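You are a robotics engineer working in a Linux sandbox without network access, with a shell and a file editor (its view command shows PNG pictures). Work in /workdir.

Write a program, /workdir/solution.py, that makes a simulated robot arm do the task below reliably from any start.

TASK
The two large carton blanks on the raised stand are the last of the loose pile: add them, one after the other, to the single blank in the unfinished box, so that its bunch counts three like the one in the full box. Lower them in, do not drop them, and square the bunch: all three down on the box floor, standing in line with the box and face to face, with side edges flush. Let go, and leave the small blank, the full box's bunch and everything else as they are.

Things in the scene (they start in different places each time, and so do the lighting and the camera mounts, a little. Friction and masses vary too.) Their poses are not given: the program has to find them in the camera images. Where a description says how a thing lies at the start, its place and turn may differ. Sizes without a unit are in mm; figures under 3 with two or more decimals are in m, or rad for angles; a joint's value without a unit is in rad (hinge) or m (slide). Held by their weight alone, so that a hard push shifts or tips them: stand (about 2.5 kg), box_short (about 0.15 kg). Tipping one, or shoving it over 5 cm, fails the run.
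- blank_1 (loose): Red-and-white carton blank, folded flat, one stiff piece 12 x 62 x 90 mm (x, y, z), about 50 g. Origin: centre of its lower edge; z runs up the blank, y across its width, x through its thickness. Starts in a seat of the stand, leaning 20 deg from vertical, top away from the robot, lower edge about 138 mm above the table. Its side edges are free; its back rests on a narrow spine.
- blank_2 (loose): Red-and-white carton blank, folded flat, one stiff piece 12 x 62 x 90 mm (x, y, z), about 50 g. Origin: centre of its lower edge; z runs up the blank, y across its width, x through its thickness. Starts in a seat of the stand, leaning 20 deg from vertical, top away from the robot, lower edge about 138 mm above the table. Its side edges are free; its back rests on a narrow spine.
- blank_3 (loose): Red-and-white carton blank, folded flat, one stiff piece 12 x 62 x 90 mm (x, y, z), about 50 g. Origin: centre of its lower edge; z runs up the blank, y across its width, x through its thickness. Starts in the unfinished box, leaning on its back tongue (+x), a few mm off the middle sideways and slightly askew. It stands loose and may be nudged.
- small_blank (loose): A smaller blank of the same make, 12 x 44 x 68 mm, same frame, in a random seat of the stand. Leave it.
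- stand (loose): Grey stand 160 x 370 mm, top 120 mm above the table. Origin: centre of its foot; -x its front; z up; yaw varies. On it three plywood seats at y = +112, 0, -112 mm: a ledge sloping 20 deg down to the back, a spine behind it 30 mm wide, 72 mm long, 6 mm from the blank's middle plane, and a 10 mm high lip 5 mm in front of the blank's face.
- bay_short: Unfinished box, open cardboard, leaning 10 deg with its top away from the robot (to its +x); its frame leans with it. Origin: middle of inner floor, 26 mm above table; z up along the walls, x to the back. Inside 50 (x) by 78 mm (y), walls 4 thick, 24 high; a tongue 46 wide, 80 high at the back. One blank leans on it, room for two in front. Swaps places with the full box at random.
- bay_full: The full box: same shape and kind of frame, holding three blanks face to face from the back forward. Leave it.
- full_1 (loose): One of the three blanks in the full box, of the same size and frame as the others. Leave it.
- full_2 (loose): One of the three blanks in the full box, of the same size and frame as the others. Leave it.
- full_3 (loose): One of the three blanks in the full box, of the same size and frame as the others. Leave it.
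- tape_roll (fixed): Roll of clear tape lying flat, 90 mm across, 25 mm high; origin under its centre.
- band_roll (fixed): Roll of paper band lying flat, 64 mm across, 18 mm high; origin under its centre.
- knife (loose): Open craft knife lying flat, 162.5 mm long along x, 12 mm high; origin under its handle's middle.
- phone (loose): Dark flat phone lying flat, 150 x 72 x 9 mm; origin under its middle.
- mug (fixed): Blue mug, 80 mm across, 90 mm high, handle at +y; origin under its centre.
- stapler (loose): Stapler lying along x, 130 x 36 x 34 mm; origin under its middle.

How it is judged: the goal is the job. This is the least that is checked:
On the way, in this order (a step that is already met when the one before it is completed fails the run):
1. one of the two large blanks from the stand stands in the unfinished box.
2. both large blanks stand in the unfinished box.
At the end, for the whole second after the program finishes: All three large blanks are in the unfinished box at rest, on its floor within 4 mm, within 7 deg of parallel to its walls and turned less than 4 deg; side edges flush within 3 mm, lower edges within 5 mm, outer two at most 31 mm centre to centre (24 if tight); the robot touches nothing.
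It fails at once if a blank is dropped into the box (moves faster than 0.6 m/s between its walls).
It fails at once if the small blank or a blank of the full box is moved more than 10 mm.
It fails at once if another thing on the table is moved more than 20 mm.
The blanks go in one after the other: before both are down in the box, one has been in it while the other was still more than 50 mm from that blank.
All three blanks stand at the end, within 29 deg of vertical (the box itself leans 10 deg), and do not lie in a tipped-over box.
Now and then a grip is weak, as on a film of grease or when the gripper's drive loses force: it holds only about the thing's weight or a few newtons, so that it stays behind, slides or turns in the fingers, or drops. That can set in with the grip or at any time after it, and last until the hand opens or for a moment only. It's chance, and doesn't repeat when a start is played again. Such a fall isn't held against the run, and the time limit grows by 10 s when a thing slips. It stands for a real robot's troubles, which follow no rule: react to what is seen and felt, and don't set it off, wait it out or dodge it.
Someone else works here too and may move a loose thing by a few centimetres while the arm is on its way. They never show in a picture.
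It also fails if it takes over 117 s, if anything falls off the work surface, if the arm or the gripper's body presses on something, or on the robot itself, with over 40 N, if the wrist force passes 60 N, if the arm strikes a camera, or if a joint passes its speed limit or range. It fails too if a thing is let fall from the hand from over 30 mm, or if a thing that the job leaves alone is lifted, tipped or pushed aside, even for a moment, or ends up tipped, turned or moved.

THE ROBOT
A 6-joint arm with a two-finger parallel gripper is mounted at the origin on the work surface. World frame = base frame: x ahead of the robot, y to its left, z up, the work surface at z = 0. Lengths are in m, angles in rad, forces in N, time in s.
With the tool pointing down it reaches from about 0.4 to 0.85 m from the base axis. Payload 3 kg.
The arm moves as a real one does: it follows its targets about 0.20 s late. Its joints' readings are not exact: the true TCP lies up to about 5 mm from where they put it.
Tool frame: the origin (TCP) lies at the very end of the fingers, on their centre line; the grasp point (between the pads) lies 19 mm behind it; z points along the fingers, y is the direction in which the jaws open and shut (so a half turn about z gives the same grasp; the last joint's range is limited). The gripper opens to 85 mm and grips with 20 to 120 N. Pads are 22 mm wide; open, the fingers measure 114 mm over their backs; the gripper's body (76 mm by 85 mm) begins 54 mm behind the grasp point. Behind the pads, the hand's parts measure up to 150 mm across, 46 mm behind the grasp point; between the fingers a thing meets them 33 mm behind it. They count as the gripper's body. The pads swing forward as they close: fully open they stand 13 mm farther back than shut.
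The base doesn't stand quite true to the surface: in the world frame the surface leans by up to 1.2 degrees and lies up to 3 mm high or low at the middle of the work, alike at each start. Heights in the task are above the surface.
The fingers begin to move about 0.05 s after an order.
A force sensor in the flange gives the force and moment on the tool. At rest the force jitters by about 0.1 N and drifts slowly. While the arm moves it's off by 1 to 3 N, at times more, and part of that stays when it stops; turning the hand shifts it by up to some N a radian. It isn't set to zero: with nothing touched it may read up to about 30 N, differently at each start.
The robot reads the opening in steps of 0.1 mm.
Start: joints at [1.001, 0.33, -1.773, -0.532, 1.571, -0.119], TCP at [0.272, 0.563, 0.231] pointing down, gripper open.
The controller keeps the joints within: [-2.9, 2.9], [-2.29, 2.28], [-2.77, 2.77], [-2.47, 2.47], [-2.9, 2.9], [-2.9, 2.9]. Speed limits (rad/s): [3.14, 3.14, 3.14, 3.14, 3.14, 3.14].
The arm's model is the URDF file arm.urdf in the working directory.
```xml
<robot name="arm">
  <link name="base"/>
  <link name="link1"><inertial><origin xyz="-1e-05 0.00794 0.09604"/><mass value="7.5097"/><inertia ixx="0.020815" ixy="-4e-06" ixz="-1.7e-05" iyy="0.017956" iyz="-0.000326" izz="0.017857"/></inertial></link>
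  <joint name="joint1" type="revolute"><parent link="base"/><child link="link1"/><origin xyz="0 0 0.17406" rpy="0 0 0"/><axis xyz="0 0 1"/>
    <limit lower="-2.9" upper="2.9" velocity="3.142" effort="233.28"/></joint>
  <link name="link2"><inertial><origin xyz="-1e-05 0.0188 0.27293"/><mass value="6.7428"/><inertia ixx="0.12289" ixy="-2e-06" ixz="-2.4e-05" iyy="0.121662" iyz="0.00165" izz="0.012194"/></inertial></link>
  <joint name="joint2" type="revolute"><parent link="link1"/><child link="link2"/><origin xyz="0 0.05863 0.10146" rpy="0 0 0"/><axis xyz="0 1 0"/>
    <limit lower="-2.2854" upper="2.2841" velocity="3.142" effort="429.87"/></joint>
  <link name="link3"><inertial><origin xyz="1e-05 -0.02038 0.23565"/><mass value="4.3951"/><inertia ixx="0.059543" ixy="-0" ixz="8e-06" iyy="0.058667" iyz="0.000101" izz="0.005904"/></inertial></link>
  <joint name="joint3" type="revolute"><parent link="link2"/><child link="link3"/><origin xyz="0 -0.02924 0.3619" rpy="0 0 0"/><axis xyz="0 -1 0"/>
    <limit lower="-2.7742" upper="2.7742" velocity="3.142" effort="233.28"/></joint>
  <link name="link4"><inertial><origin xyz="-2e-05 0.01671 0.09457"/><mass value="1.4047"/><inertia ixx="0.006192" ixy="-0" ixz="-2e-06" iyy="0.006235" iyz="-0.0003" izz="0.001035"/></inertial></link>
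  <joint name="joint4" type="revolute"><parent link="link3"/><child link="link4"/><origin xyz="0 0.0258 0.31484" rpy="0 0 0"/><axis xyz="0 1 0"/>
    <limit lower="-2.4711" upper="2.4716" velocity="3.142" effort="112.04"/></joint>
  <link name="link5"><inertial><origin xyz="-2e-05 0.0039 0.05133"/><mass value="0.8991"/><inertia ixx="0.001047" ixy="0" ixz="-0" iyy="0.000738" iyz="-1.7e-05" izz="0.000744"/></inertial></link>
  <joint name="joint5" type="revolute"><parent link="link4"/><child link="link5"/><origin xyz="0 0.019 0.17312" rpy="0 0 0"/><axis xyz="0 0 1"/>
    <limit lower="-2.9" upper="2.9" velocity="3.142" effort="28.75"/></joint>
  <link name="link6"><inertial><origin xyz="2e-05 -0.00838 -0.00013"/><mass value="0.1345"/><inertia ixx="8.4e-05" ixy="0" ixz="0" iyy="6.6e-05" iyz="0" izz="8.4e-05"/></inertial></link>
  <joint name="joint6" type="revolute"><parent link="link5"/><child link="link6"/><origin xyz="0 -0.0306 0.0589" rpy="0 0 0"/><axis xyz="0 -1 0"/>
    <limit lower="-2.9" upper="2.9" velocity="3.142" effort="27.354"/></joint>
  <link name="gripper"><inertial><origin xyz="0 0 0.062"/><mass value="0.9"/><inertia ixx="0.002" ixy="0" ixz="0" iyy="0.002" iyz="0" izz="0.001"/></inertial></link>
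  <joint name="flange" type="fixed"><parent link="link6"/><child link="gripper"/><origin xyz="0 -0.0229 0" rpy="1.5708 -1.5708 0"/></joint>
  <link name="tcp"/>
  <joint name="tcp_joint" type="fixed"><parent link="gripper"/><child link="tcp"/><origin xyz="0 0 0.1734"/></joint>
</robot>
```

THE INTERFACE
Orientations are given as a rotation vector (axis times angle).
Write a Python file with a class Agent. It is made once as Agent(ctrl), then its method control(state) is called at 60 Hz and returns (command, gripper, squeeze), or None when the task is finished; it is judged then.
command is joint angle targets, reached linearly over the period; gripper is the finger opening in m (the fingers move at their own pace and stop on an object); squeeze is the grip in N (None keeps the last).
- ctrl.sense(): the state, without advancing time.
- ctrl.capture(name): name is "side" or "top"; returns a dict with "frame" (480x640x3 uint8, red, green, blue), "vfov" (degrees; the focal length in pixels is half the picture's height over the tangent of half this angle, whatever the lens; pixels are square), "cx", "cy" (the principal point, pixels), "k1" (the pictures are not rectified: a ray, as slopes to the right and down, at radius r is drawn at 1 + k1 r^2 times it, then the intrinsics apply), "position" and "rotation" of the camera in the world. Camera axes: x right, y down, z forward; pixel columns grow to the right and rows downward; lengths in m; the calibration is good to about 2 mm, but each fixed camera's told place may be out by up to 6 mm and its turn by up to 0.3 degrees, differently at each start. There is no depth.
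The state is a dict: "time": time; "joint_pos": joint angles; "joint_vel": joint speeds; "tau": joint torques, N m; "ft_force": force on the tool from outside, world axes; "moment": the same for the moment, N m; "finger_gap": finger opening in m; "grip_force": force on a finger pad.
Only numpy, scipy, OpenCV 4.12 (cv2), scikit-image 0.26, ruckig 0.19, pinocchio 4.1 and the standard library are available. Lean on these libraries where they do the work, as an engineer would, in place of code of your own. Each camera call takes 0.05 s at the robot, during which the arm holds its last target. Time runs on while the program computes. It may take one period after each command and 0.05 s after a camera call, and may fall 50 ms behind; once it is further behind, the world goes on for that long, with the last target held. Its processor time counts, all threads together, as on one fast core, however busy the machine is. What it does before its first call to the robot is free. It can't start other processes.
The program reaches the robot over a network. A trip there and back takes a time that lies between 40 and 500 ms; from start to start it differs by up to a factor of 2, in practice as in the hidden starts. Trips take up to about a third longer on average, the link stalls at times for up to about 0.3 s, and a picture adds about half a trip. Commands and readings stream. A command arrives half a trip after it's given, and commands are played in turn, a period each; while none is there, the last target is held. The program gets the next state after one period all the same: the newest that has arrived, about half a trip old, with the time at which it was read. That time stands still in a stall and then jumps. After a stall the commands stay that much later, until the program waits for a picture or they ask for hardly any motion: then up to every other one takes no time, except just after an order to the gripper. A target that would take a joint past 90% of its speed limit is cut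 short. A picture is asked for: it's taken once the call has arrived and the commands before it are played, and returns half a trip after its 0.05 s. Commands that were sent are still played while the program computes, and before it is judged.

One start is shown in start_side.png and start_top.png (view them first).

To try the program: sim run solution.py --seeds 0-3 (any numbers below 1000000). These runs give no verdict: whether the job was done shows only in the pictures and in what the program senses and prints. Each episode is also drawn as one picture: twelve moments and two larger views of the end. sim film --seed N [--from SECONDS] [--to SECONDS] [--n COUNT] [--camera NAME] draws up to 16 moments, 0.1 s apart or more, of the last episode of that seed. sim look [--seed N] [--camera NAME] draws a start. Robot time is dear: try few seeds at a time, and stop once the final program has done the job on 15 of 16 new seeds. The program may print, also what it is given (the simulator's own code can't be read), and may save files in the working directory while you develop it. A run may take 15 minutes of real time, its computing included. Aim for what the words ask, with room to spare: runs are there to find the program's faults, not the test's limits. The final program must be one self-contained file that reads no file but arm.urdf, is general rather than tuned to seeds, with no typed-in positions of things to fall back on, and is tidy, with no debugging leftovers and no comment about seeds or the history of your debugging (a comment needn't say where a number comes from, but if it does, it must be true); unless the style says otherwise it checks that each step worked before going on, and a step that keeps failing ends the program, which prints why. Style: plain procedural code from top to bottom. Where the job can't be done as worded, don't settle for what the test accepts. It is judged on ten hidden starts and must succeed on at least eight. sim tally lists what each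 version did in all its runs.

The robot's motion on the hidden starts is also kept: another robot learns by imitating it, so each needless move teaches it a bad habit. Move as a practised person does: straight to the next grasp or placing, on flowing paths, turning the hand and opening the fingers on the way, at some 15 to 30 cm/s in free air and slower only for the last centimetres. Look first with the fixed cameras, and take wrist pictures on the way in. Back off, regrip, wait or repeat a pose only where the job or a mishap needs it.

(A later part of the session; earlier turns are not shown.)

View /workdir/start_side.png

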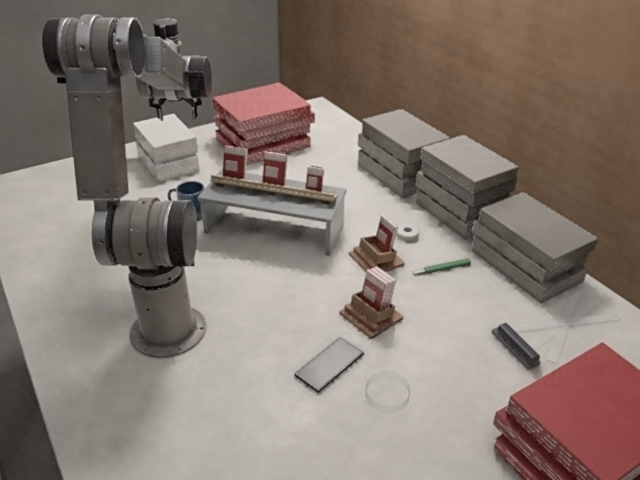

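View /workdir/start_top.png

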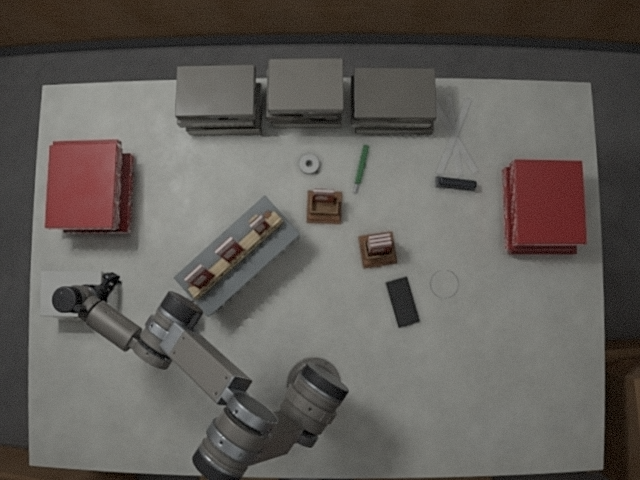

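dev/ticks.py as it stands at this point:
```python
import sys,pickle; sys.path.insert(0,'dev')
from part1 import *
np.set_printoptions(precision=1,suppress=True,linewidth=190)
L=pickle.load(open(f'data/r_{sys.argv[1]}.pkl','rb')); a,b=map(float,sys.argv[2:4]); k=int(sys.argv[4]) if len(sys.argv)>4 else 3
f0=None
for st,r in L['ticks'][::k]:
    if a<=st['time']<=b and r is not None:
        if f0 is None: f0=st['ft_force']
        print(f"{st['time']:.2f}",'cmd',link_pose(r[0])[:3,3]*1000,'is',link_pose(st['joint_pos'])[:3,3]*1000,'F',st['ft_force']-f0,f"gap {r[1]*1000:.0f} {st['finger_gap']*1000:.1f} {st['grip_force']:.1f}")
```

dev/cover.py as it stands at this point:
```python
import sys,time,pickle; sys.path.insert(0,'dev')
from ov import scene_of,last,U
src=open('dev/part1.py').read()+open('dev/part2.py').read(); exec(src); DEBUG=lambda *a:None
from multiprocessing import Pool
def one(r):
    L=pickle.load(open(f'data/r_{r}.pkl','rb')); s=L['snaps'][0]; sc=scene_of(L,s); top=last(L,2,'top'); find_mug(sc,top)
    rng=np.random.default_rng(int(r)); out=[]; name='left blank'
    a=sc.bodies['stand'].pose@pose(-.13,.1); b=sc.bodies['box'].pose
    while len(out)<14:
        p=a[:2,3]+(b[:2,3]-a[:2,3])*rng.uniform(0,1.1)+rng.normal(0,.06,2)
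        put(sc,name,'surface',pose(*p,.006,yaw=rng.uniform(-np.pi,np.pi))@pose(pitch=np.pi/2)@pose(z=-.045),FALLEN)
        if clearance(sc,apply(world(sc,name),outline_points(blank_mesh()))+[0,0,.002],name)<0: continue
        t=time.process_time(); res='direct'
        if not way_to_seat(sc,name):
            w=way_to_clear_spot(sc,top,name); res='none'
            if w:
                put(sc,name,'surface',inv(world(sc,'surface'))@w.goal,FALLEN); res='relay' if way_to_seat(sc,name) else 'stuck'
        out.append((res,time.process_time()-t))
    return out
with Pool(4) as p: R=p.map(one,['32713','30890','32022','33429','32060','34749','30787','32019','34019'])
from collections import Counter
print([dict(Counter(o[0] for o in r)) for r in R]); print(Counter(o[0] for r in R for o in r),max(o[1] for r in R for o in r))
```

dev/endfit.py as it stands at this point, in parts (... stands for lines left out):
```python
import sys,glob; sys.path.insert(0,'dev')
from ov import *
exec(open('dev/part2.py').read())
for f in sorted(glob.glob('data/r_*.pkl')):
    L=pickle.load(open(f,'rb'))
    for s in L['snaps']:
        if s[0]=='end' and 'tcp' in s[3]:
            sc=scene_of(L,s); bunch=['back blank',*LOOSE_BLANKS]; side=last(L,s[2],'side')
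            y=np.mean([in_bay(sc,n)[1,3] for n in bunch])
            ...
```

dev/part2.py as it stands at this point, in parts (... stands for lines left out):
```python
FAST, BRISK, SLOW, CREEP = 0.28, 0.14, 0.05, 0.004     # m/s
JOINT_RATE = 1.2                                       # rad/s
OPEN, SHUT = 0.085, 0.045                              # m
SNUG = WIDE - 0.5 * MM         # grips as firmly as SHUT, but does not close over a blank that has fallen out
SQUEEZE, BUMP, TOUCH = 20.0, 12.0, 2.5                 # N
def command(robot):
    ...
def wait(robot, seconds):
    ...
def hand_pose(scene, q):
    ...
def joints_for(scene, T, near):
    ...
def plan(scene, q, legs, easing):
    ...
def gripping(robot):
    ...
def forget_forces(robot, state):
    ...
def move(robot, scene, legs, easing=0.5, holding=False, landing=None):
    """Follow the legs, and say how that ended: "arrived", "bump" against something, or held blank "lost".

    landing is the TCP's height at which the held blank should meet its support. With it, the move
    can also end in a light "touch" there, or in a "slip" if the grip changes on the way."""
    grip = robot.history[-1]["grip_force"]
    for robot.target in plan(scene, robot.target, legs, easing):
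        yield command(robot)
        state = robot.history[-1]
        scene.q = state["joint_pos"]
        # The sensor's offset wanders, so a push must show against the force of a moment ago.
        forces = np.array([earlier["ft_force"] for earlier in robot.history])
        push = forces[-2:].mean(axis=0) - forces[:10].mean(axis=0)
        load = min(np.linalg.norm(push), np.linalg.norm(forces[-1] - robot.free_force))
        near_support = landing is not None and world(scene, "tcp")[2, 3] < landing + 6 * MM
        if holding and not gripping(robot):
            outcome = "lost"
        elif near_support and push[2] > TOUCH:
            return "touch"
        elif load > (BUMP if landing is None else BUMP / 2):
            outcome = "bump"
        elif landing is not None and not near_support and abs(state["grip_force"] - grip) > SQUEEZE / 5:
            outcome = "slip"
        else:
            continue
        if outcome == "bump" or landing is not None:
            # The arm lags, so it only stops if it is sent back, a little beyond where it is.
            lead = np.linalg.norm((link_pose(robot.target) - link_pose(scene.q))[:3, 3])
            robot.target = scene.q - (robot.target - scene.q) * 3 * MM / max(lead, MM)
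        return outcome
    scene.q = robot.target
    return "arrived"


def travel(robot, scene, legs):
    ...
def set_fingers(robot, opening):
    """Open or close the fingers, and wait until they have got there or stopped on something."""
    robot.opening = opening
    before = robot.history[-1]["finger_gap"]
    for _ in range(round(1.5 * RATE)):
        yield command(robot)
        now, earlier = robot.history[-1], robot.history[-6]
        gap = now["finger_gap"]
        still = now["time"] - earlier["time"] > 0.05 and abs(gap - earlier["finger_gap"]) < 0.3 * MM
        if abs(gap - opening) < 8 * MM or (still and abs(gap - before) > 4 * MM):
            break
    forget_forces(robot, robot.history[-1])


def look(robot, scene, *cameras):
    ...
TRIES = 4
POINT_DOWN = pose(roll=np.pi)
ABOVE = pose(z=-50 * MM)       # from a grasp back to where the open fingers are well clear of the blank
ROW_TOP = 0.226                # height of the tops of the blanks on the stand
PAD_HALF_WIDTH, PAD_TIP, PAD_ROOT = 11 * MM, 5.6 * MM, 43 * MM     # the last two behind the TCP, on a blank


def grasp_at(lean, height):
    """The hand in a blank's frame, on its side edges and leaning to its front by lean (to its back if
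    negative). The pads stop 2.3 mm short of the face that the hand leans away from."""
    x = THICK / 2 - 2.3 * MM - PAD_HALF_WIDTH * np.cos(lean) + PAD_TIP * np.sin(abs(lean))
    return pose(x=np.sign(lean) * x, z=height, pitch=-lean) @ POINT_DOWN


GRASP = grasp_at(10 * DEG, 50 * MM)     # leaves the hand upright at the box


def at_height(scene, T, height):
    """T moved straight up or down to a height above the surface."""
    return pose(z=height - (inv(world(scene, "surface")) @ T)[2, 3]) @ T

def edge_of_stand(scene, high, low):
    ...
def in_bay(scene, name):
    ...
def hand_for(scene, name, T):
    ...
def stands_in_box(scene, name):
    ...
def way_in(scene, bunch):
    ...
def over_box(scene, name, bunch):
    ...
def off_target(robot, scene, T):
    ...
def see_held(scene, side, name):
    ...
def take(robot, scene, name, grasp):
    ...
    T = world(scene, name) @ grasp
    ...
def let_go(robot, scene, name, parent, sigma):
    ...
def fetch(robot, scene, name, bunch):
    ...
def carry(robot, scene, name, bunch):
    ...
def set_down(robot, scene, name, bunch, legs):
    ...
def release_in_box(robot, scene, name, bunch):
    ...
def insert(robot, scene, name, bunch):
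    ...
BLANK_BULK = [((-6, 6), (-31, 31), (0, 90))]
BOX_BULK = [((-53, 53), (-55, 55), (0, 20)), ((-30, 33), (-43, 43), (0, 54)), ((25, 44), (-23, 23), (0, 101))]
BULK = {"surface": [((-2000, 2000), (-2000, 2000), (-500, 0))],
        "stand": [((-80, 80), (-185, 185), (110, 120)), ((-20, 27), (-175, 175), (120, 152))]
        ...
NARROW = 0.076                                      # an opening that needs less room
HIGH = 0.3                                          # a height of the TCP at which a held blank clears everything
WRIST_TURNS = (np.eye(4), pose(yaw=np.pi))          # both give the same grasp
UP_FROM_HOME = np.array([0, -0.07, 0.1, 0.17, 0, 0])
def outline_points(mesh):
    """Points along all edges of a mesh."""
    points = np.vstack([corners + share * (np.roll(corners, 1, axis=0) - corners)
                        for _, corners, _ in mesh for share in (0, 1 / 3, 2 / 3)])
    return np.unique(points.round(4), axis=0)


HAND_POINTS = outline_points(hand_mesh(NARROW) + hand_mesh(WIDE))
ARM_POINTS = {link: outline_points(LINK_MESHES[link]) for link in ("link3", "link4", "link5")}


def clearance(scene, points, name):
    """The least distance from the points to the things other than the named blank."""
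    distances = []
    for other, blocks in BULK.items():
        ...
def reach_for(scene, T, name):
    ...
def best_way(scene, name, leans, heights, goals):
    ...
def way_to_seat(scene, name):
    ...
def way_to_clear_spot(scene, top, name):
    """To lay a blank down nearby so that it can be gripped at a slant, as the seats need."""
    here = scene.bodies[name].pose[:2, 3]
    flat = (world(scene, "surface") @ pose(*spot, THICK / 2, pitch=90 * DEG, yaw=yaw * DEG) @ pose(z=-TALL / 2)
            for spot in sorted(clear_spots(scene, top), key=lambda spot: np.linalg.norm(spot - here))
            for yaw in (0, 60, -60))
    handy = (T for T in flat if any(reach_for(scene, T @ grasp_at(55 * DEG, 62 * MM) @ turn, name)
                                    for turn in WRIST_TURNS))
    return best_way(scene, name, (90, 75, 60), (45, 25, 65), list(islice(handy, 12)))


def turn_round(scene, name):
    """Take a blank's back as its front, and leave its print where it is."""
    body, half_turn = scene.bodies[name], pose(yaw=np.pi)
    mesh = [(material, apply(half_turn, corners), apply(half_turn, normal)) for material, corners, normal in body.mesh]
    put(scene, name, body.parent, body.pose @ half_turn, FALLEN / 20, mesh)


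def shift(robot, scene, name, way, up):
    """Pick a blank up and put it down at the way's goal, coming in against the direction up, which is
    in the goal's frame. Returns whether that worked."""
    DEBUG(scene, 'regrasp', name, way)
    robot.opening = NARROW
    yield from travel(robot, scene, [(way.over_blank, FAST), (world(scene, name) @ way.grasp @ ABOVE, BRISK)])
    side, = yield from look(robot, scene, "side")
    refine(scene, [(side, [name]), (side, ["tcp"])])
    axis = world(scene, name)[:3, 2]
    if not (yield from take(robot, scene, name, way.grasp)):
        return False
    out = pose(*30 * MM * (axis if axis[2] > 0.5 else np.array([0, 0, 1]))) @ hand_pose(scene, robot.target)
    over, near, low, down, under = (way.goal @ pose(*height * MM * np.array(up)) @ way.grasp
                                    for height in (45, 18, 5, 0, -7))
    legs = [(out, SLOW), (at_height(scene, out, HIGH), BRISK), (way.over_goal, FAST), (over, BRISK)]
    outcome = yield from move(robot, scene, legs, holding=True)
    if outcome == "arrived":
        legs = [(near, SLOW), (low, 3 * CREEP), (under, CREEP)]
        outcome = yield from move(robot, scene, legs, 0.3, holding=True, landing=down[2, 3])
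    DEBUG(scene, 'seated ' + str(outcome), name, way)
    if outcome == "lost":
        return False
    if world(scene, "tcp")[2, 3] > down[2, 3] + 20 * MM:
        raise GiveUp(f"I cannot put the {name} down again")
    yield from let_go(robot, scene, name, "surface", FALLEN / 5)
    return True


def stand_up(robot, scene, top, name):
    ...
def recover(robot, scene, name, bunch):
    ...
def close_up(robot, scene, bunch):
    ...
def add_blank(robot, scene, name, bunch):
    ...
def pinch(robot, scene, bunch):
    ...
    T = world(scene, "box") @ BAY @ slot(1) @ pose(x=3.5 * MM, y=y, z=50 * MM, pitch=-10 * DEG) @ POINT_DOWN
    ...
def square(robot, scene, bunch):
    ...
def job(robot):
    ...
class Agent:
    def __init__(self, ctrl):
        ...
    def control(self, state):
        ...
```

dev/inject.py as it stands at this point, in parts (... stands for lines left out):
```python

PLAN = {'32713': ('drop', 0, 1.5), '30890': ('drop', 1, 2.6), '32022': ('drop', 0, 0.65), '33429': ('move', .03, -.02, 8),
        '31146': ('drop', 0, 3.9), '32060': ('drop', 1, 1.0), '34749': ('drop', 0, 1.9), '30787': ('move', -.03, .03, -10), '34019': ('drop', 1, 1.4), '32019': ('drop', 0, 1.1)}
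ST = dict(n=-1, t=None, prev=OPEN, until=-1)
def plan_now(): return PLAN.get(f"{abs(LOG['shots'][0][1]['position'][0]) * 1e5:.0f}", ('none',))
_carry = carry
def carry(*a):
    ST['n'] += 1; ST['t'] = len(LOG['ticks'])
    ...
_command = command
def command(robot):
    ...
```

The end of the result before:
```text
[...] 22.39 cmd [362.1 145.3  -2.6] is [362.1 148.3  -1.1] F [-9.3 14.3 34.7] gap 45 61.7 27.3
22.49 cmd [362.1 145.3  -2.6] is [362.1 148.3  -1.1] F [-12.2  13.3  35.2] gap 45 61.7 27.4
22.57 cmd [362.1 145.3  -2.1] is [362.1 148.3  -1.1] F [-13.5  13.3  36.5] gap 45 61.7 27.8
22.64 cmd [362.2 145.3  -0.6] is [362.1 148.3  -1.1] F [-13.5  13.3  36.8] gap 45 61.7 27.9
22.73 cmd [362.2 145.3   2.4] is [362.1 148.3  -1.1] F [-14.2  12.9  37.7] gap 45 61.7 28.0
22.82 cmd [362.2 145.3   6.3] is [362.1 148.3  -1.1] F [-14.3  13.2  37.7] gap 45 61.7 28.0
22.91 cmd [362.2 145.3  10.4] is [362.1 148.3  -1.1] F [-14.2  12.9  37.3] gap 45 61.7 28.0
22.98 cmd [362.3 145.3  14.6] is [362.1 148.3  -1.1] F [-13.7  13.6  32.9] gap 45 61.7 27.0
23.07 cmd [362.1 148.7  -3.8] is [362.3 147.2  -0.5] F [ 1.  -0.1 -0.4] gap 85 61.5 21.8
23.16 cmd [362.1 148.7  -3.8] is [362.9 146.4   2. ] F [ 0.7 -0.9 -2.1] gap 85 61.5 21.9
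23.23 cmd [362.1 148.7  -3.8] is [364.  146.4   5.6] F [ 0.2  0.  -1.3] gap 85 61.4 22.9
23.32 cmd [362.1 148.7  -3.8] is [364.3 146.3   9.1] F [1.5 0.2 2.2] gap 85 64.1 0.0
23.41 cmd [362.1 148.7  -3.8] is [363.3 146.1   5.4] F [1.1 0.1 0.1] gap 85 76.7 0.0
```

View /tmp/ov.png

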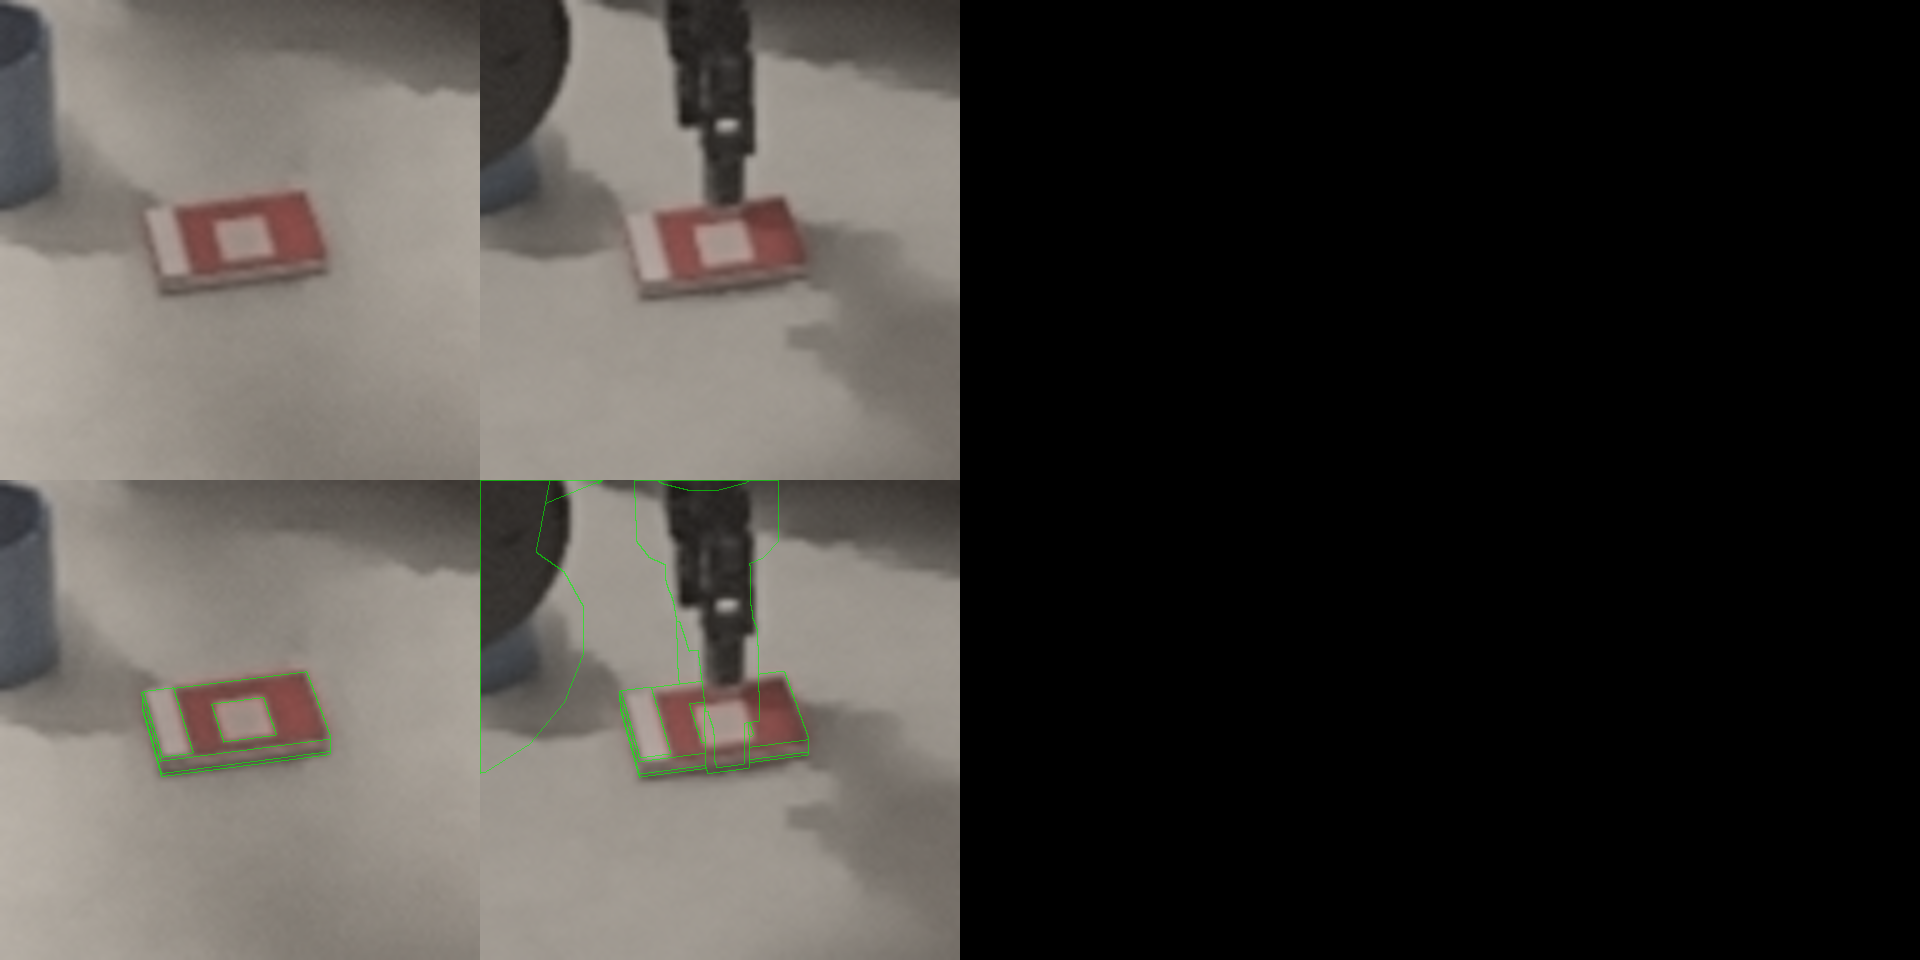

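```bash
cd /workdir; python - <<'E'
s=open('dev/part2.py').read()
s=s.replace('''        # The sensor's offset wanders, so a push must show against the force of a moment ago.
        forces = np.array([earlier["ft_force"] for earlier in robot.history])
        push = forces[-2:].mean(axis=0) - forces[:10].mean(axis=0)
        load = min(np.linalg.norm(push), np.linalg.norm(forces[-1] - robot.free_force))
''','''        # The sensor's offset wanders, so a load counts only as far as it has built up in the last moment.
        forces = np.array([earlier["ft_force"] for earlier in robot.history]) - robot.free_force
        now, before = forces[-2:].mean(axis=0), forces[:10].mean(axis=0)
        push = now - before
        load = min(np.linalg.norm(push), np.linalg.norm(now)) if now @ now > before @ before else 0.0
''')
s=s.replace('''def grasp_at(lean, height):''','''def grasp_at(lean, height, short=4 * MM):''')
s=s.replace('''The pads stop 2.3 mm short of the face''','''The pads stop short of the face''').replace('x = THICK / 2 - 2.3 * MM - PAD','x = THICK / 2 - short - PAD')
s=s.replace('GRASP = grasp_at(10 * DEG, 50 * MM)     #','GRASP = grasp_at(10 * DEG, 50 * MM, 2.3 * MM)     #')
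s=s.replace('''    if world(scene, "tcp")[2, 3] > down[2, 3] + 20 * MM:''','''    if np.linalg.norm((world(scene, "tcp") - down)[:3, 3]) > 20 * MM:''')
open('dev/part2.py','w').write(s)
s=open('dev/inject.py').read()
s=s.replace("'32713': ('drop', 0, 1.5)","'32713': ('drop', 0, 2.0)")
open('dev/inject.py','w').write(s)
E
cat dev/part1.py dev/part2.py dev/shim.py dev/inject.py > try.py; sim run try.py --seeds 0,9
```

```text
seed 0: ran (46.41 s, 8.03 s of it while the program computed)
  peaks (forces smoothed over 0.04 s; joint_speed as a share of its limit): {'wrist_N': 18.47, 'joint_speed': 0.28}
  printed:
    4.3 fetch 0.92 [-0.9  0.8 49.8 -0.1 -0.1  0.3] stand [ 13.8 361.1  40.5] box [-23.4 -18.6 -16.6]
    The left blank is not in the hand: looking for it.
    14.4 fallen [[0.89, 0.91], [0.92, -0.27], [0.58, 0.54], [0.55, 0.64]] [561.3 206.2   5.5 179.4   3.8  22.8]
    The left blank lies on its print, and can only be stood up with that to the other side.
    regrasp [  7.6   0.   25.  180.  -90.    0. ] [374.4 140.8   7.7   0.6   0.3   0. ] [ 0.2  0.1 -1.7 -0.2  1.5 -0.2] [ 0.2 -0.5 -2.3 -0.2  1.6  0.2] 0.05042733678050479
    The grip on the left blank is weak: gripping again.
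    The fingers have missed the left blank.
    28.7 fallen [[0.88, 0.9], [0.92, -0.28], [0.61, 0.48], [0.55, 0.2]] [561.9 205.5   4.9  -0.8   4.1  24.2]
    regrasp [  7.6   0.   25.  180.  -90.    0. ] [411.8 154.9   7.4   0.6   0.3   0. ] [ 0.2  0.2 -1.7 -0.2  1.5 -0.2] [ 0.2 -0.3 -2.2 -0.3  1.6  0.2] 0.050319756583020736
    seated bump [-37.4  -0.3  -0.1  -0.   -0.   -0. ]
    Stopped: I cannot put the left blank down again.
    weak ticks 28 of 561
    data/r_32713.pkl
seed 9: ran (76.93 s, 7.43 s of it while the program computed)
  peaks (forces smoothed over 0.04 s; joint_speed as a share of its limit): {'wrist_N': 28.23, 'joint_speed': 0.38}
  printed:
    4.3 fetch 0.94 [-1.4  2.6 47.3 -0.3 -0.1  0.3] stand [ 26.1 313.2  36.3] box [40.5 -5.8 -9. ]
    The left blank is not in the hand: looking for it.
    12.3 fallen [[0.98, 0.97], [0.97, -0.33], [0.67, 0.68], [0.62, -0.28]] [365.2 149.    8.8   1.3  -1.  155.9]
    regrasp [  7.6   0.   45.  180.  -90.    0. ] [399.7  15.9   7.1   0.4   0.   -0. ] [ 0.2 -0.4 -2.2 -0.2  1.6 -2.5] [-0.2 -0.4 -2.2 -0.2  1.6 -0.1] 0.08194736576431824
    seated touch [ 0.1 -0.2  0.2  0.1 -0.   0. ]
    regrasp [  0.3   0.   62.  180.  -55.    0. ] [522.8 410.8 183.3   1.9 -70.3  34.8] [-0.1  0.1 -1.5  0.6  1.5 -0.1] [ 0.5  0.4 -2.  -1.5  1.6 -0.1] 0.05654508172207474
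    seated touch [-0.3  0.8  3.9 -0.  -0.   0. ]
    50.3 fetch 0.94 [-0.9 -1.2 47.4 -0.1  0.6 -0.1] stand [ 25.3 313.5  36.2] box [39.5 -5.8 -9.1]
    56.2 held 0.94 slip [-1.3  0.  -0.4 -0.   1.  -0.2] bay [ -7.2   2.2 112.4  -0.3   1.1  -0.3]
    60.0 lowered touch [ 8.   0.6  1.6  0.  -0.  -0. ] hand [ 0.5  0.1 -0.3  0.   0.8 -0.2] box [39.4 -5.9 -9. ]
    63.2 fetch 0.94 [ 0.7 -1.9 49.  -0.3  0.1 -0.3] stand [ 25.7 314.2  36.5] box [39.5 -5.8 -9. ]
    68.1 held 0.94 slip [-0.6  0.   0.9  0.   0.9 -0.3] bay [-18.7   3.7 114.4  -0.3   0.9  -0.7]
    71.3 lowered touch [-4.1 -0.6  3.9  0.  -0.  -0. ] hand [-0.4  0.1  0.8  0.   0.7 -0.3] box [40.5 -6.4 -8.4]
    74.9 end back blank [18.5 -1.7  0.   0.   0.3  0.1]
    74.9 end left blank [ 7.1 -1.9 -0.1  0.   0.   0.2]
    74.9 end right blank [-4.5 -1.8 -0.   0.  -0.1  0.3]
    box [42.5 -5.7 -0.2 -0.1 -0.2 -7.5]
    Bunch: 61.8 mm wide between the pads; in the picture 23.4 mm from the first blank to the last, lean 0.3 deg, turn 0.3 deg.
    Done.
    weak ticks 5 of 1979
    data/r_32019.pkl
seed 0 drawn, picture: /workdir/pics/film_44_0.png
seed 9 drawn, picture: /workdir/pics/film_44_9.png
2 run
```

```bash
cd /workdir; python dev/ticks.py 32713 20.5 24.5 6; echo; python dev/ticks.py 32713 35 47 9; sim film --seed 0 --from 20 --to 46 --n 12 --camera side
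```

```text
20.56 cmd [543.7 197.8 192.3] is [543.  199.5 263.9] F [0. 0. 0.] gap 76 76.0 0.0
20.65 cmd [543.9 197.9 178.4] is [543.5 199.  251.4] F [ 0.3 -0.5  0. ] gap 76 76.0 0.0
20.76 cmd [544.1 198.  164.4] is [543.9 198.9 236.3] F [-0.8 -0.3 -0.5] gap 76 76.0 0.0
20.86 cmd [544.3 198.1 150.4] is [544.2 198.9 222.4] F [-0.1 -0.7  0.1] gap 76 76.0 0.0
20.96 cmd [544.4 198.2 136.4] is [544.5 199.  208.4] F [ 0.7 -0.6  0.9] gap 76 76.0 0.0
21.07 cmd [544.6 198.3 122.4] is [544.8 199.1 193.2] F [ 0.4 -0.7  0.8] gap 76 76.0 0.0
21.15 cmd [544.8 198.5 108.4] is [545.1 199.2 181.5] F [ 0.2 -0.   0.4] gap 76 76.0 0.0
21.26 cmd [545.  198.6  94.5] is [545.4 199.2 166.3] F [ 0.6 -0.  -0.1] gap 76 76.0 0.0
21.35 cmd [545.2 198.7  80.5] is [545.7 199.3 153.5] F [-0.  -0.9  0.7] gap 76 76.0 0.0
21.46 cmd [545.3 198.8  66.9] is [546.  199.4 138.3] F [-0.7  0.2 -0.5] gap 76 76.0 0.0
21.53 cmd [545.4 198.8  56.4] is [546.3 199.4 127.8] F [-1.1 -0.1  0. ] gap 76 76.0 0.0
21.65 cmd [545.3 198.8  51.2] is [546.6 199.5 111.4] F [-0.3  0.7  0.5] gap 76 76.0 0.0
21.74 cmd [545.3 198.8  50.1] is [546.9 199.6  98.6] F [ 0.2  0.6 -0. ] gap 76 76.0 0.0
21.86 cmd [545.3 198.8  50. ] is [547.2 199.7  82.5] F [-0.  -1.4  0.1] gap 76 76.0 0.0
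21.96 cmd [545.3 198.8  50. ] is [547.3 199.7  70.3] F [-0.2  0.9 -1. ] gap 76 76.0 0.0
22.04 cmd [545.3 198.8  50. ] is [547.1 199.6  62.3] F [-0.1  0.1 -0. ] gap 76 76.0 0.0
22.74 cmd [545.3 198.8  50. ] is [545.4 198.9  50.1] F [ 0.2 -0.3 -0.2] gap 76 76.0 0.0
22.84 cmd [545.3 198.8  48.4] is [545.3 198.9  50.1] F [ 0.3  0.  -0.3] gap 76 76.0 0.0
22.94 cmd [545.2 198.5  40.8] is [545.3 198.9  50.1] F [ 0.3  0.2 -0.1] gap 76 76.0 0.0
23.05 cmd [545.  198.   27.9] is [545.3 198.9  50.1] F [-0.1 -0.2  0.1] gap 76 76.0 0.0
23.14 cmd [544.6 197.5  15.4] is [545.3 198.9  50. ] F [ 0.2 -0.  -0.4] gap 76 76.0 0.0
23.24 cmd [544.2 197.2   6.8] is [545.3 198.9  48.7] F [-0.6 -0.2  0.8] gap 76 76.0 0.0
23.34 cmd [543.9 197.    2.2] is [544.9 198.8  43.7] F [0.2 0.1 0.3] gap 76 76.0 0.0
23.42 cmd [543.7 196.9   0.2] is [544.3 198.4  36.7] F [0.  0.3 0.6] gap 76 76.0 0.0
23.53 cmd [543.7 196.9  -0.1] is [542.8 197.1  23. ] F [ 0.1  0.6 -1. ] gap 76 76.0 0.0
23.62 cmd [543.7 196.9  -0.1] is [541.5 196.4  13.4] F [-0.1 -0.1 -0.7] gap 76 76.0 0.0
23.73 cmd [543.7 196.9  -0.1] is [542.2 196.2   6.3] F [-0.2 -0.6 -0.7] gap 45 76.0 0.0
23.81 cmd [543.7 196.9  -0.1] is [542.6 196.3   3.3] F [ 0.   0.2 -0.5] gap 45 76.0 0.0
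23.94 cmd [543.7 196.9  -0.1] is [543.7 196.5   1.3] F [-1.9 -0.2  7.5] gap 45 76.0 0.0
24.04 cmd [543.7 196.9  -0.1] is [544.4 196.6   1.2] F [-3.8 -1.3 11. ] gap 45 69.1 0.0
24.06 cmd [543.7 196.9  -0.1] is [544.4 196.6   1.2] F [-3.9 -1.7 11.2] gap 45 66.8 0.0
24.06 cmd [543.7 196.9  -0.1] is [544.4 196.6   1.2] F [-3.9 -1.7 11.2] gap 45 66.8 0.0
24.34 cmd [543.7 196.9  -0.1] is [544.7 196.7   1.1] F [ 0.9 -1.  14.5] gap 45 61.4 22.9
24.43 cmd [543.7 196.9  -0.1] is [544.7 196.7   1.1] F [ 1.3 -0.5 14.7] gap 45 62.0 2.4

35.13 cmd [545.8 196.8 160.8] is [546.3 198.4 233.7] F [0. 0. 0.] gap 76 76.0 0.0
35.27 cmd [546.1 197.  139.8] is [546.7 198.5 215. ] F [-1.1  0.1  0.2] gap 76 76.0 0.0
35.42 cmd [546.4 197.2 118.8] is [547.3 198.6 192.8] F [-0.5  0.   0.1] gap 76 76.0 0.0
35.59 cmd [546.7 197.4  97.8] is [547.9 198.8 169.4] F [-0.6  0.2  0.4] gap 76 76.0 0.0
35.72 cmd [547.  197.6  76.8] is [548.3 198.9 151.9] F [-1.5  0.9  0.4] gap 76 76.0 0.0
35.88 cmd [547.2 197.7  58.4] is [548.8 199.  128.5] F [-0.9  0.2  0.6] gap 76 76.0 0.0
36.03 cmd [547.2 197.7  50.5] is [549.3 199.1 107.4] F [-0.5  0.8  0.6] gap 76 76.0 0.0
36.17 cmd [547.2 197.7  49.9] is [549.7 199.2  88.8] F [-0.3  0.8  0.5] gap 76 76.0 0.0
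36.33 cmd [547.2 197.7  49.9] is [549.9 199.2  68.3] F [-1.   0.4  0.2] gap 76 76.0 0.0
36.48 cmd [547.2 197.7  49.9] is [548.8 198.5  56.6] F [-0.1  0.9 -0.6] gap 76 76.0 0.0
37.22 cmd [547.1 197.7  47.5] is [547.2 197.8  50. ] F [-0.2  0.6  0.3] gap 76 76.0 0.0
37.36 cmd [546.5 197.1  32.4] is [547.2 197.7  50. ] F [-0.2  0.6  0.2] gap 76 76.0 0.0
37.52 cmd [545.5 196.4  13.6] is [547.2 197.7  49.7] F [-0.4  0.3  0.5] gap 76 76.0 0.0
37.67 cmd [544.8 196.    3.5] is [547.2 197.7  46. ] F [-1.2  0.4  1.3] gap 76 76.0 0.0
37.81 cmd [544.6 195.9   0.3] is [546.5 197.6  33.7] F [-1.1  1.5  0.6] gap 76 76.0 0.0
37.97 cmd [544.6 195.9   0.2] is [545.3 197.2  16.7] F [-0.8  1.3 -1. ] gap 76 76.0 0.0
38.11 cmd [544.6 195.9   0.2] is [544.8 196.1   6.8] F [-0.6  0.2 -0.2] gap 45 76.0 0.0
38.26 cmd [544.6 195.9   0.2] is [544.5 195.7   1.9] F [-0.2  0.6 -0.5] gap 45 76.0 0.0
38.42 cmd [544.6 195.9   0.2] is [544.9 195.8   1.1] F [-3.2 -0.3 10.4] gap 45 68.0 0.0
38.58 cmd [544.6 195.9   0.2] is [545.2 195.8   1.2] F [-2.9 -0.2 14.2] gap 45 61.5 18.9
38.72 cmd [544.6 195.9   0.5] is [545.2 195.8   1.2] F [-3.1  0.2 14.4] gap 45 61.5 18.9
38.86 cmd [544.6 195.9   3.8] is [545.2 195.8   1.2] F [-3.2 -0.1 14.1] gap 45 61.5 18.9
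39.02 cmd [544.6 195.9  10.6] is [545.2 195.8   1.2] F [-3.2 -0.1 14.1] gap 45 61.5 18.9
39.17 cmd [544.6 195.9  18.1] is [545.2 195.8   1.2] F [-3.  0. 14.] gap 45 61.5 18.9
39.31 cmd [544.6 195.9  26.2] is [545.2 195.8   1.4] F [-0.1  1.3 -1. ] gap 45 61.4 22.1
39.46 cmd [544.7 195.9  39.6] is [544.4 195.7   6.2] F [-1.2  1.2 -1.2] gap 45 61.4 22.1
39.62 cmd [544.7 195.9  59.4] is [544.6 195.7  15.2] F [-0.1  1.3 -0.1] gap 45 61.4 22.1
39.75 cmd [544.7 195.9  80.4] is [544.7 195.7  23.2] F [-0.9  0.5 -1.5] gap 45 61.4 22.1
39.92 cmd [544.6 195.9 101.4] is [544.6 195.7  37.1] F [-0.2  0.8 -1.7] gap 45 61.4 22.1
40.08 cmd [544.5 195.8 122.4] is [543.2 195.4  55. ] F [-1.9  1.1 -1.7] gap 45 61.4 22.1
40.21 cmd [544.5 195.8 143.4] is [540.7 194.8  70.8] F [-0.6  0.4 -1.7] gap 45 61.4 22.1
40.37 cmd [544.4 195.8 164.5] is [540.6 194.8  92.5] F [-1.4  1.1 -1.5] gap 45 61.4 22.1
40.52 cmd [544.3 195.8 185.5] is [539.7 194.5 112.2] F [-0.9  0.2 -7.5] gap 45 61.3 23.5
40.67 cmd [544.3 195.8 206.5] is [539.8 194.6 133.2] F [-2.  -0.8 -5.5] gap 45 61.2 22.9
40.82 cmd [544.2 195.8 227.5] is [540.2 194.6 154.4] F [-2.9 -1.1 -2.1] gap 45 61.2 22.4
40.97 cmd [544.1 195.7 248.5] is [540.7 194.8 175.9] F [-0.3  0.7 -1.7] gap 45 61.2 22.5
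41.12 cmd [544.  195.7 269.6] is [540.8 194.8 196.8] F [-1.2  1.1 -1.2] gap 45 61.2 22.5
41.27 cmd [541.9 195.1 290.1] is [540.9 194.8 217.7] F [-0.8  0.9 -1.6] gap 45 61.2 22.5
41.39 cmd [523.2 189.3 306.1] is [540.9 194.8 235.1] F [-0.6  1.  -1.1] gap 45 61.2 22.5
41.57 cmd [485.7 178.1 312.9] is [541.  194.9 259.6] F [-0.6  0.  -1.3] gap 45 61.2 22.5
41.71 cmd [444.8 166.8 312.5] is [538.4 193.9 278.7] F [ 0.3  0.8 -2.2] gap 45 61.2 22.5
41.87 cmd [409.1 157.6 304.6] is [525.1 188.9 301.3] F [0.5 1.4 1.2] gap 45 61.2 22.5
42.02 cmd [393.7 153.8 288. ] is [493.  179.3 310.7] F [ 1.6  0.5 -1.7] gap 45 61.2 22.5
42.17 cmd [392.5 153.5 267.3] is [453.  168.3 311. ] F [ 1.3 -2.2 -0.3] gap 45 61.2 22.5
42.32 cmd [392.6 153.5 246.2] is [418.5 159.3 305. ] F [ 0.8 -3.2  0.1] gap 45 61.2 22.5
42.47 cmd [392.8 153.5 225.2] is [399.3 154.5 290.1] F [ 0.7 -3.8 -0.3] gap 45 61.2 22.5
42.62 cmd [392.9 153.5 204.1] is [393.1 152.9 272.7] F [ 1.2 -2.8  0.8] gap 45 61.2 22.5
42.76 cmd [393.  153.5 183.1] is [391.9 152.5 254.6] F [ 1.3 -3.   0.1] gap 45 61.2 22.5
42.92 cmd [393.1 153.5 162. ] is [391.9 152.5 232.5] F [ 1.  -3.6  0.1] gap 45 61.2 22.5
43.06 cmd [393.3 153.5 141. ] is [392.2 152.5 212.7] F [ 1.  -2.6  1. ] gap 45 61.2 22.5
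43.21 cmd [393.4 153.5 120. ] is [392.5 152.6 191.6] F [ 1.5 -3.4  0.4] gap 45 61.2 22.5
43.36 cmd [393.4 153.5  99. ] is [392.9 152.6 170.6] F [ 0.9 -2.4  0.2] gap 45 61.2 22.5
43.52 cmd [393.5 153.5  78. ] is [393.3 152.7 148.4] F [ 1.4 -2.9  0.2] gap 45 61.2 22.5
43.67 cmd [393.5 153.5  58.2] is [393.6 152.7 127.4] F [ 1.8 -3.6  0.2] gap 45 61.2 22.5
43.82 cmd [393.2 153.4  47.2] is [393.9 152.7 106.4] F [ 2.  -3.2  0.2] gap 45 61.2 22.5
43.88 cmd [393.1 153.4  45.7] is [394.1 152.8  98.3] F [ 2.3 -3.9  0.1] gap 45 61.2 22.5
44.12 cmd [393.1 153.4  44.9] is [394.2 152.7  65.4] F [ 2.  -2.7 -0.8] gap 45 61.2 22.5
44.26 cmd [393.1 153.5  38.6] is [393.8 152.6  55.7] F [ 1.4 -3.3 -0.2] gap 45 61.2 22.5
44.42 cmd [393.1 153.5  31.1] is [393.7 152.9  49.5] F [ 0.9 -2.7  0.1] gap 45 61.2 22.5
44.57 cmd [393.1 153.6  23.6] is [393.4 153.1  46.1] F [ 0.8 -3.   0.6] gap 45 61.2 22.5
44.72 cmd [393.  153.7  18.2] is [393.2 153.2  41.1] F [ 0.9 -3.2  4.8] gap 45 61.2 22.9
picture: /workdir/pics/part_1_0.png
```

View /workdir/pics/part_1_0.png

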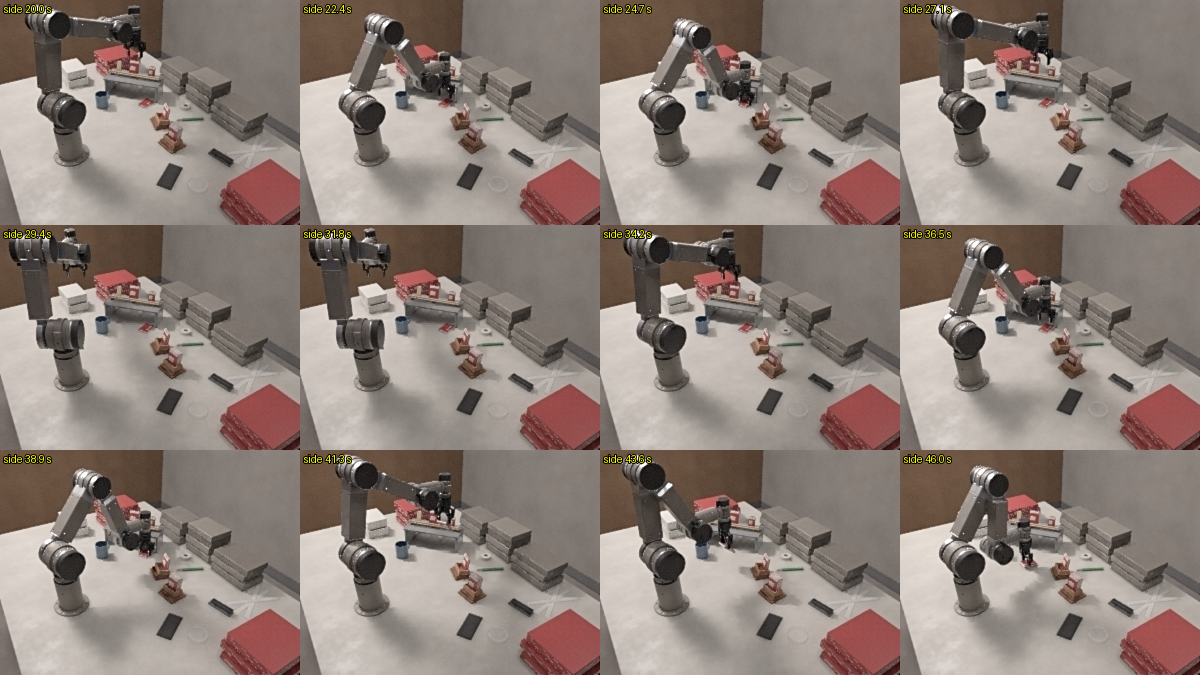

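```bash
cd /workdir; python - <<'E'
s=open('dev/part2.py').read()
s=s.replace('(still and abs(gap - before) > 4 * MM)','(still and (gap - before) * np.sign(opening - before) > 4 * MM)')
s=s.replace('PAD_HALF_WIDTH * np.cos(lean) +','PAD_HALF_WIDTH * abs(np.cos(lean)) +')
s=s.replace('''HAND_POINTS = outline_points(hand_mesh(NARROW) + hand_mesh(WIDE))
''','''BLANK_POINTS = outline_points(blank_mesh())
HAND_POINTS = outline_points(hand_mesh(NARROW) + hand_mesh(WIDE) + drum("black", 40, -173, -73, 2))
''')
s=s.replace('for yaw in (0, 60, -60))','for yaw in (0, 75, -75))').replace('(90, 75, 60), (45, 25, 65)','(90, 75, 105, 60, 120), (45, 20, 70)')
s=s.replace('''def shift(robot''','''def lift_off(scene, name):
    """The first step with a blank just gripped: along itself if it stands, else up and out from under things."""
    T = world(scene, name)
    if T[2, 2] > 0.5:
        return 0.03 * T[:3, 2]
    points = np.vstack([apply(T, BLANK_POINTS), apply(world(scene, "tcp"), HAND_POINTS)])
    steps = [(0, 0, 0.03)] + [(0.06 * np.cos(a), 0.06 * np.sin(a), 0.03) for a in np.arange(8) * np.pi / 4]
    return max(steps, key=lambda step: min(0.015, *(clearance(scene, points + step + (0, 0, z), name)
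                                                    for z in (0, 0.04, 0.08))))


def shift(robot''')
s=s.replace('''    axis = world(scene, name)[:3, 2]
''','')
s=s.replace('''pose(*30 * MM * (axis if axis[2] > 0.5 else np.array([0, 0, 1]))) @''','''pose(*lift_off(scene, name)) @''')
open('dev/part2.py','w').write(s)
E
OPENBLAS_NUM_THREADS=1 python dev/cover.py; cat dev/part1.py dev/part2.py dev/shim.py dev/inject.py > try.py; sim run try.py --seeds 0,5
```

```text
[{'direct': 9, 'relay': 5}, {'none': 8, 'relay': 6}, {'direct': 10, 'relay': 2, 'none': 2}, {'relay': 5, 'none': 6, 'direct': 3}, {'direct': 8, 'relay': 4, 'none': 2}, {'direct': 8, 'none': 2, 'relay': 4}, {'none': 3, 'direct': 8, 'relay': 3}, {'direct': 7, 'none': 4, 'relay': 3}, {'none': 6, 'relay': 7, 'direct': 1}]
Counter({'direct': 54, 'relay': 39, 'none': 33}) 1.3781494400000014
seed 0: ran (26.54 s, 5.19 s of it while the program computed)
  peaks (forces smoothed over 0.04 s; joint_speed as a share of its limit): {'wrist_N': 10.3, 'joint_speed': 0.22}
  printed:
    4.5 fetch 0.92 [-1.   0.8 49.7 -0.1 -0.1  0.3] stand [ 13.8 361.2  40.5] box [-23.4 -18.5 -16.6]
    The left blank is not in the hand: looking for it.
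    14.7 fallen [[0.98, 0.98], [0.98, -0.13], [0.98, 0.76], [0.14, 0.33]] [598.9 112.3   4.9  -0.4   1.6 -12.5]
    regrasp [  0.3   0.   62.  180.  -55.    0. ] [504.3 454.7 185.5   2.6 -70.2  38. ] [ 0.   0.8 -0.5  0.9  1.7  0.2] [ 0.6  0.5 -2.  -1.5  1.6 -0.1] 0.07701575160881985
    Stopped: the hand's path would leave the arm's reach.
    weak ticks 1 of 155
    data/r_32713.pkl
seed 5: ran (44.19 s, 5.45 s of it while the program computed)
  peaks (forces smoothed over 0.04 s; joint_speed as a share of its limit): {'wrist_N': 31.95, 'joint_speed': 0.38}
  printed:
    4.2 fetch 0.92 [-3.2  1.7 46.1 -0.3 -0.1  0.1] stand [-21.9 280.8  45.6] box [  66.7 -295.1  -16.9]
    11.0 held 0.97 slip [ 1.   0.1 -1.5  0.  -0.2 -0.5] bay [ -3.9   4.2 109.8  -0.2  -0.1  -0.6]
    15.0 lowered touch [ 7.9  3.1  0.1 -0.  -0.   0. ] hand [-0.5  0.  -1.5  0.1 -0.1 -0.5] box [  65.8 -295.   -17.1]
    18.9 fetch 0.94 [ 0.1 -1.3 50.4 -0.3  0.2  0.4] stand [-22.8 281.8  45.5] box [  66.1 -294.8  -17.1]
    The right blank is not in the hand: looking for it.
    26.6 fallen [[0.97, 0.96], [0.55, 0.6], [0.96, -0.4], [0.42, 0.51]] [378.8  15.4   6.2 179.4   1.1   1.7]
    The right blank lies on its print, and can only be stood up with that to the other side.
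    regrasp [  1.3   0.   62.  180.  -60.    0. ] [459.3 368.6 185.3   2.6 -70.4  42.8] [-0.1 -0.  -1.7  0.5  1.5 -0.1] [ 0.5  0.4 -2.3 -1.8  1.8 -0.2] 0.02089572446861153
    seated bump [-11.8  -0.2  67.1   0.1  -0.4  -0.1]
    Stopped: I cannot put the right blank down again.
    weak ticks 103 of 662
    data/r_32060.pkl
seed 0 drawn, picture: /workdir/pics/film_46_0.png
seed 5 drawn, picture: /workdir/pics/film_46_5.png
2 run
```

```bash
cd /workdir; python dev/ticks.py 32060 33 45 12; sim film --seed 5 --from 37 --to 44 --n 4 --camera side
```

```text
33.03 cmd [413.4  15.8 121.5] is [405.9  16.4 190.1] F [0. 0. 0.] gap 76 76.0 0.0
33.23 cmd [416.4  15.9  93.7] is [408.9  16.1 162.3] F [0.4 1.1 0.5] gap 76 76.0 0.0
33.45 cmd [419.2  16.1  66.2] is [412.3  15.7 132.2] F [-0.3 -0.9  0.1] gap 76 76.0 0.0
33.65 cmd [420.7  16.2  49.8] is [415.4  15.4 104.4] F [ 0.8 -1.  -0.1] gap 76 76.0 0.0
33.85 cmd [420.8  16.2  48.4] is [418.3  15.1  77.1] F [0.5 0.7 0. ] gap 76 76.0 0.0
33.94 cmd [420.8  16.2  48.4] is [419.3  15.   66.3] F [ 0.1 -0.2  0.7] gap 76 76.0 0.0
34.83 cmd [420.3  16.1  47.5] is [420.8  16.2  48.4] F [0.1 0.  0.1] gap 76 76.0 0.0
35.01 cmd [411.1  15.6  31. ] is [420.8  16.3  48.4] F [ 0.1  0.  -0.2] gap 76 76.0 0.0
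35.21 cmd [399.8  15.   11.8] is [420.4  16.3  47.5] F [ 0.5 -0.4 -0.1] gap 76 76.0 0.0
35.42 cmd [395.9  14.8   5.2] is [413.4  16.6  34.8] F [0.9 0.6 0.7] gap 76 76.0 0.0
35.62 cmd [395.6  14.7   4.8] is [402.8  17.   16.8] F [-0.   0.1  0.2] gap 76 76.0 0.0
35.83 cmd [395.6  14.7   4.8] is [397.   17.2   7.2] F [ 0.4 -0.4 -0.4] gap 45 76.0 0.0
36.02 cmd [395.6  14.7   4.8] is [395.9  16.1   5.2] F [ 1.   0.5 -0.3] gap 45 69.1 0.0
36.22 cmd [395.6  14.8   4.8] is [396.3  15.4   5.2] F [ 0.2  2.1 11.6] gap 45 61.3 19.5
36.42 cmd [395.7  17.4   6.1] is [396.3  15.1   5.2] F [0.7 0.8 0.5] gap 45 61.8 6.3
36.62 cmd [395.7  25.5  10.2] is [395.6  14.9   4.9] F [0.6 0.  0.5] gap 45 61.8 6.1
36.81 cmd [395.7  34.5  14.6] is [395.6  14.9   4.9] F [ 0.9 -0.1  0.3] gap 45 61.8 6.1
37.01 cmd [395.7  43.4  19.1] is [392.4  20.    5.6] F [ 0.4  0.1 -0.7] gap 45 61.8 5.0
37.19 cmd [395.7  52.4  23.6] is [393.1  29.5  10.8] F [ 0.2 -0.8  0.2] gap 45 61.8 5.4
37.40 cmd [395.7  61.3  28. ] is [394.9  39.6  16.7] F [-0.2 -0.7 -0.3] gap 45 61.7 6.2
37.62 cmd [395.7  70.   33.1] is [395.4  45.   19.7] F [ 0.3 -0.6 -0.9] gap 45 61.7 6.2
37.82 cmd [395.8  74.5  49.3] is [395.6  50.3  22.5] F [ 0.3 -0.2 -0.5] gap 45 61.7 6.2
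38.02 cmd [395.8  74.7  76.7] is [395.7  59.   26.9] F [ 0.5  0.5 -0.5] gap 45 60.8 22.6
38.22 cmd [395.6  74.7 104.7] is [395.7  67.3  31.7] F [-0.3 -0.6 -0.8] gap 45 60.8 22.6
38.42 cmd [395.5  74.7 132.6] is [395.8  73.   44.7] F [ 1.2 -0.2 -2.3] gap 45 60.8 22.6
38.62 cmd [395.4  74.7 160.7] is [396.1  74.6  68.5] F [ 0.1  0.  -1. ] gap 45 60.8 22.6
38.82 cmd [395.3  74.7 188.7] is [396.1  74.8  95.8] F [ 0.1 -0.8 -1.2] gap 45 60.8 22.6
39.02 cmd [395.2  74.7 216.7] is [396.   74.9 124.9] F [ 0.4 -0.2 -1.3] gap 45 60.8 22.6
39.21 cmd [395.   74.7 244.7] is [395.8  74.9 150.5] F [-0.1 -0.2 -0.8] gap 45 60.8 22.6
39.42 cmd [394.9  74.7 272.7] is [395.6  74.9 180.9] F [-0.  -0.  -0.7] gap 45 60.8 22.6
39.62 cmd [402.9  79.3 291.6] is [395.5  74.8 208.9] F [ 0.8  1.  -1.4] gap 45 60.8 22.6
39.83 cmd [438.6 102.2 279.5] is [395.3  74.8 236.9] F [-0.3  0.4 -1.8] gap 45 60.8 22.6
40.02 cmd [475.3 133.7 263.2] is [395.3  74.8 264.9] F [ 0.2  0.7 -0.7] gap 45 60.8 22.6
40.21 cmd [503.7 167.9 252.4] is [400.3  78.  284.6] F [ 0.8 -0.8 -0. ] gap 45 60.8 22.6
40.42 cmd [523.  203.7 247. ] is [430.9  96.5 288.2] F [-1.  -0.9  1.2] gap 45 60.8 22.6
40.62 cmd [532.9 239.9 247.1] is [467.2 125.2 274.1] F [-1.3  1.4  1.5] gap 45 60.8 22.6
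40.82 cmd [533.2 275.2 252.3] is [496.8 157.1 262.8] F [-3.4  0.   2.7] gap 45 60.8 22.6
41.02 cmd [523.9 308.3 262.5] is [520.1 194.1 255.8] F [-4.1 -1.1  1.7] gap 45 60.8 22.6
41.23 cmd [505.5 338.  277.2] is [533.  230.4 254.4] F [-5.6 -1.5  1.6] gap 45 60.8 22.6
41.42 cmd [479.8 362.5 294.2] is [536.1 266.2 258.1] F [-6.3  0.1  2.9] gap 45 60.8 22.6
41.61 cmd [468.  374.3 288.4] is [530.5 297.5 265.9] F [-8.  -2.1  3. ] gap 45 60.8 22.6
41.83 cmd [471.7 378.2 262.3] is [513.7 331.2 280.1] F [-8.2 -1.7  2.7] gap 45 60.8 22.6
42.02 cmd [474.  380.1 246.8] is [491.5 356.2 295.1] F [-10.5  -2.3   2.7] gap 45 60.8 22.6
42.23 cmd [474.1 380.3 245.6] is [475.1 372.2 295.6] F [-10.9  -3.3   3.4] gap 45 60.8 22.6
42.42 cmd [473.2 379.4 240.4] is [473.8 378.2 275.1] F [-10.4  -3.3   1.2] gap 45 60.8 22.6
picture: /workdir/pics/part_2_5.png
```

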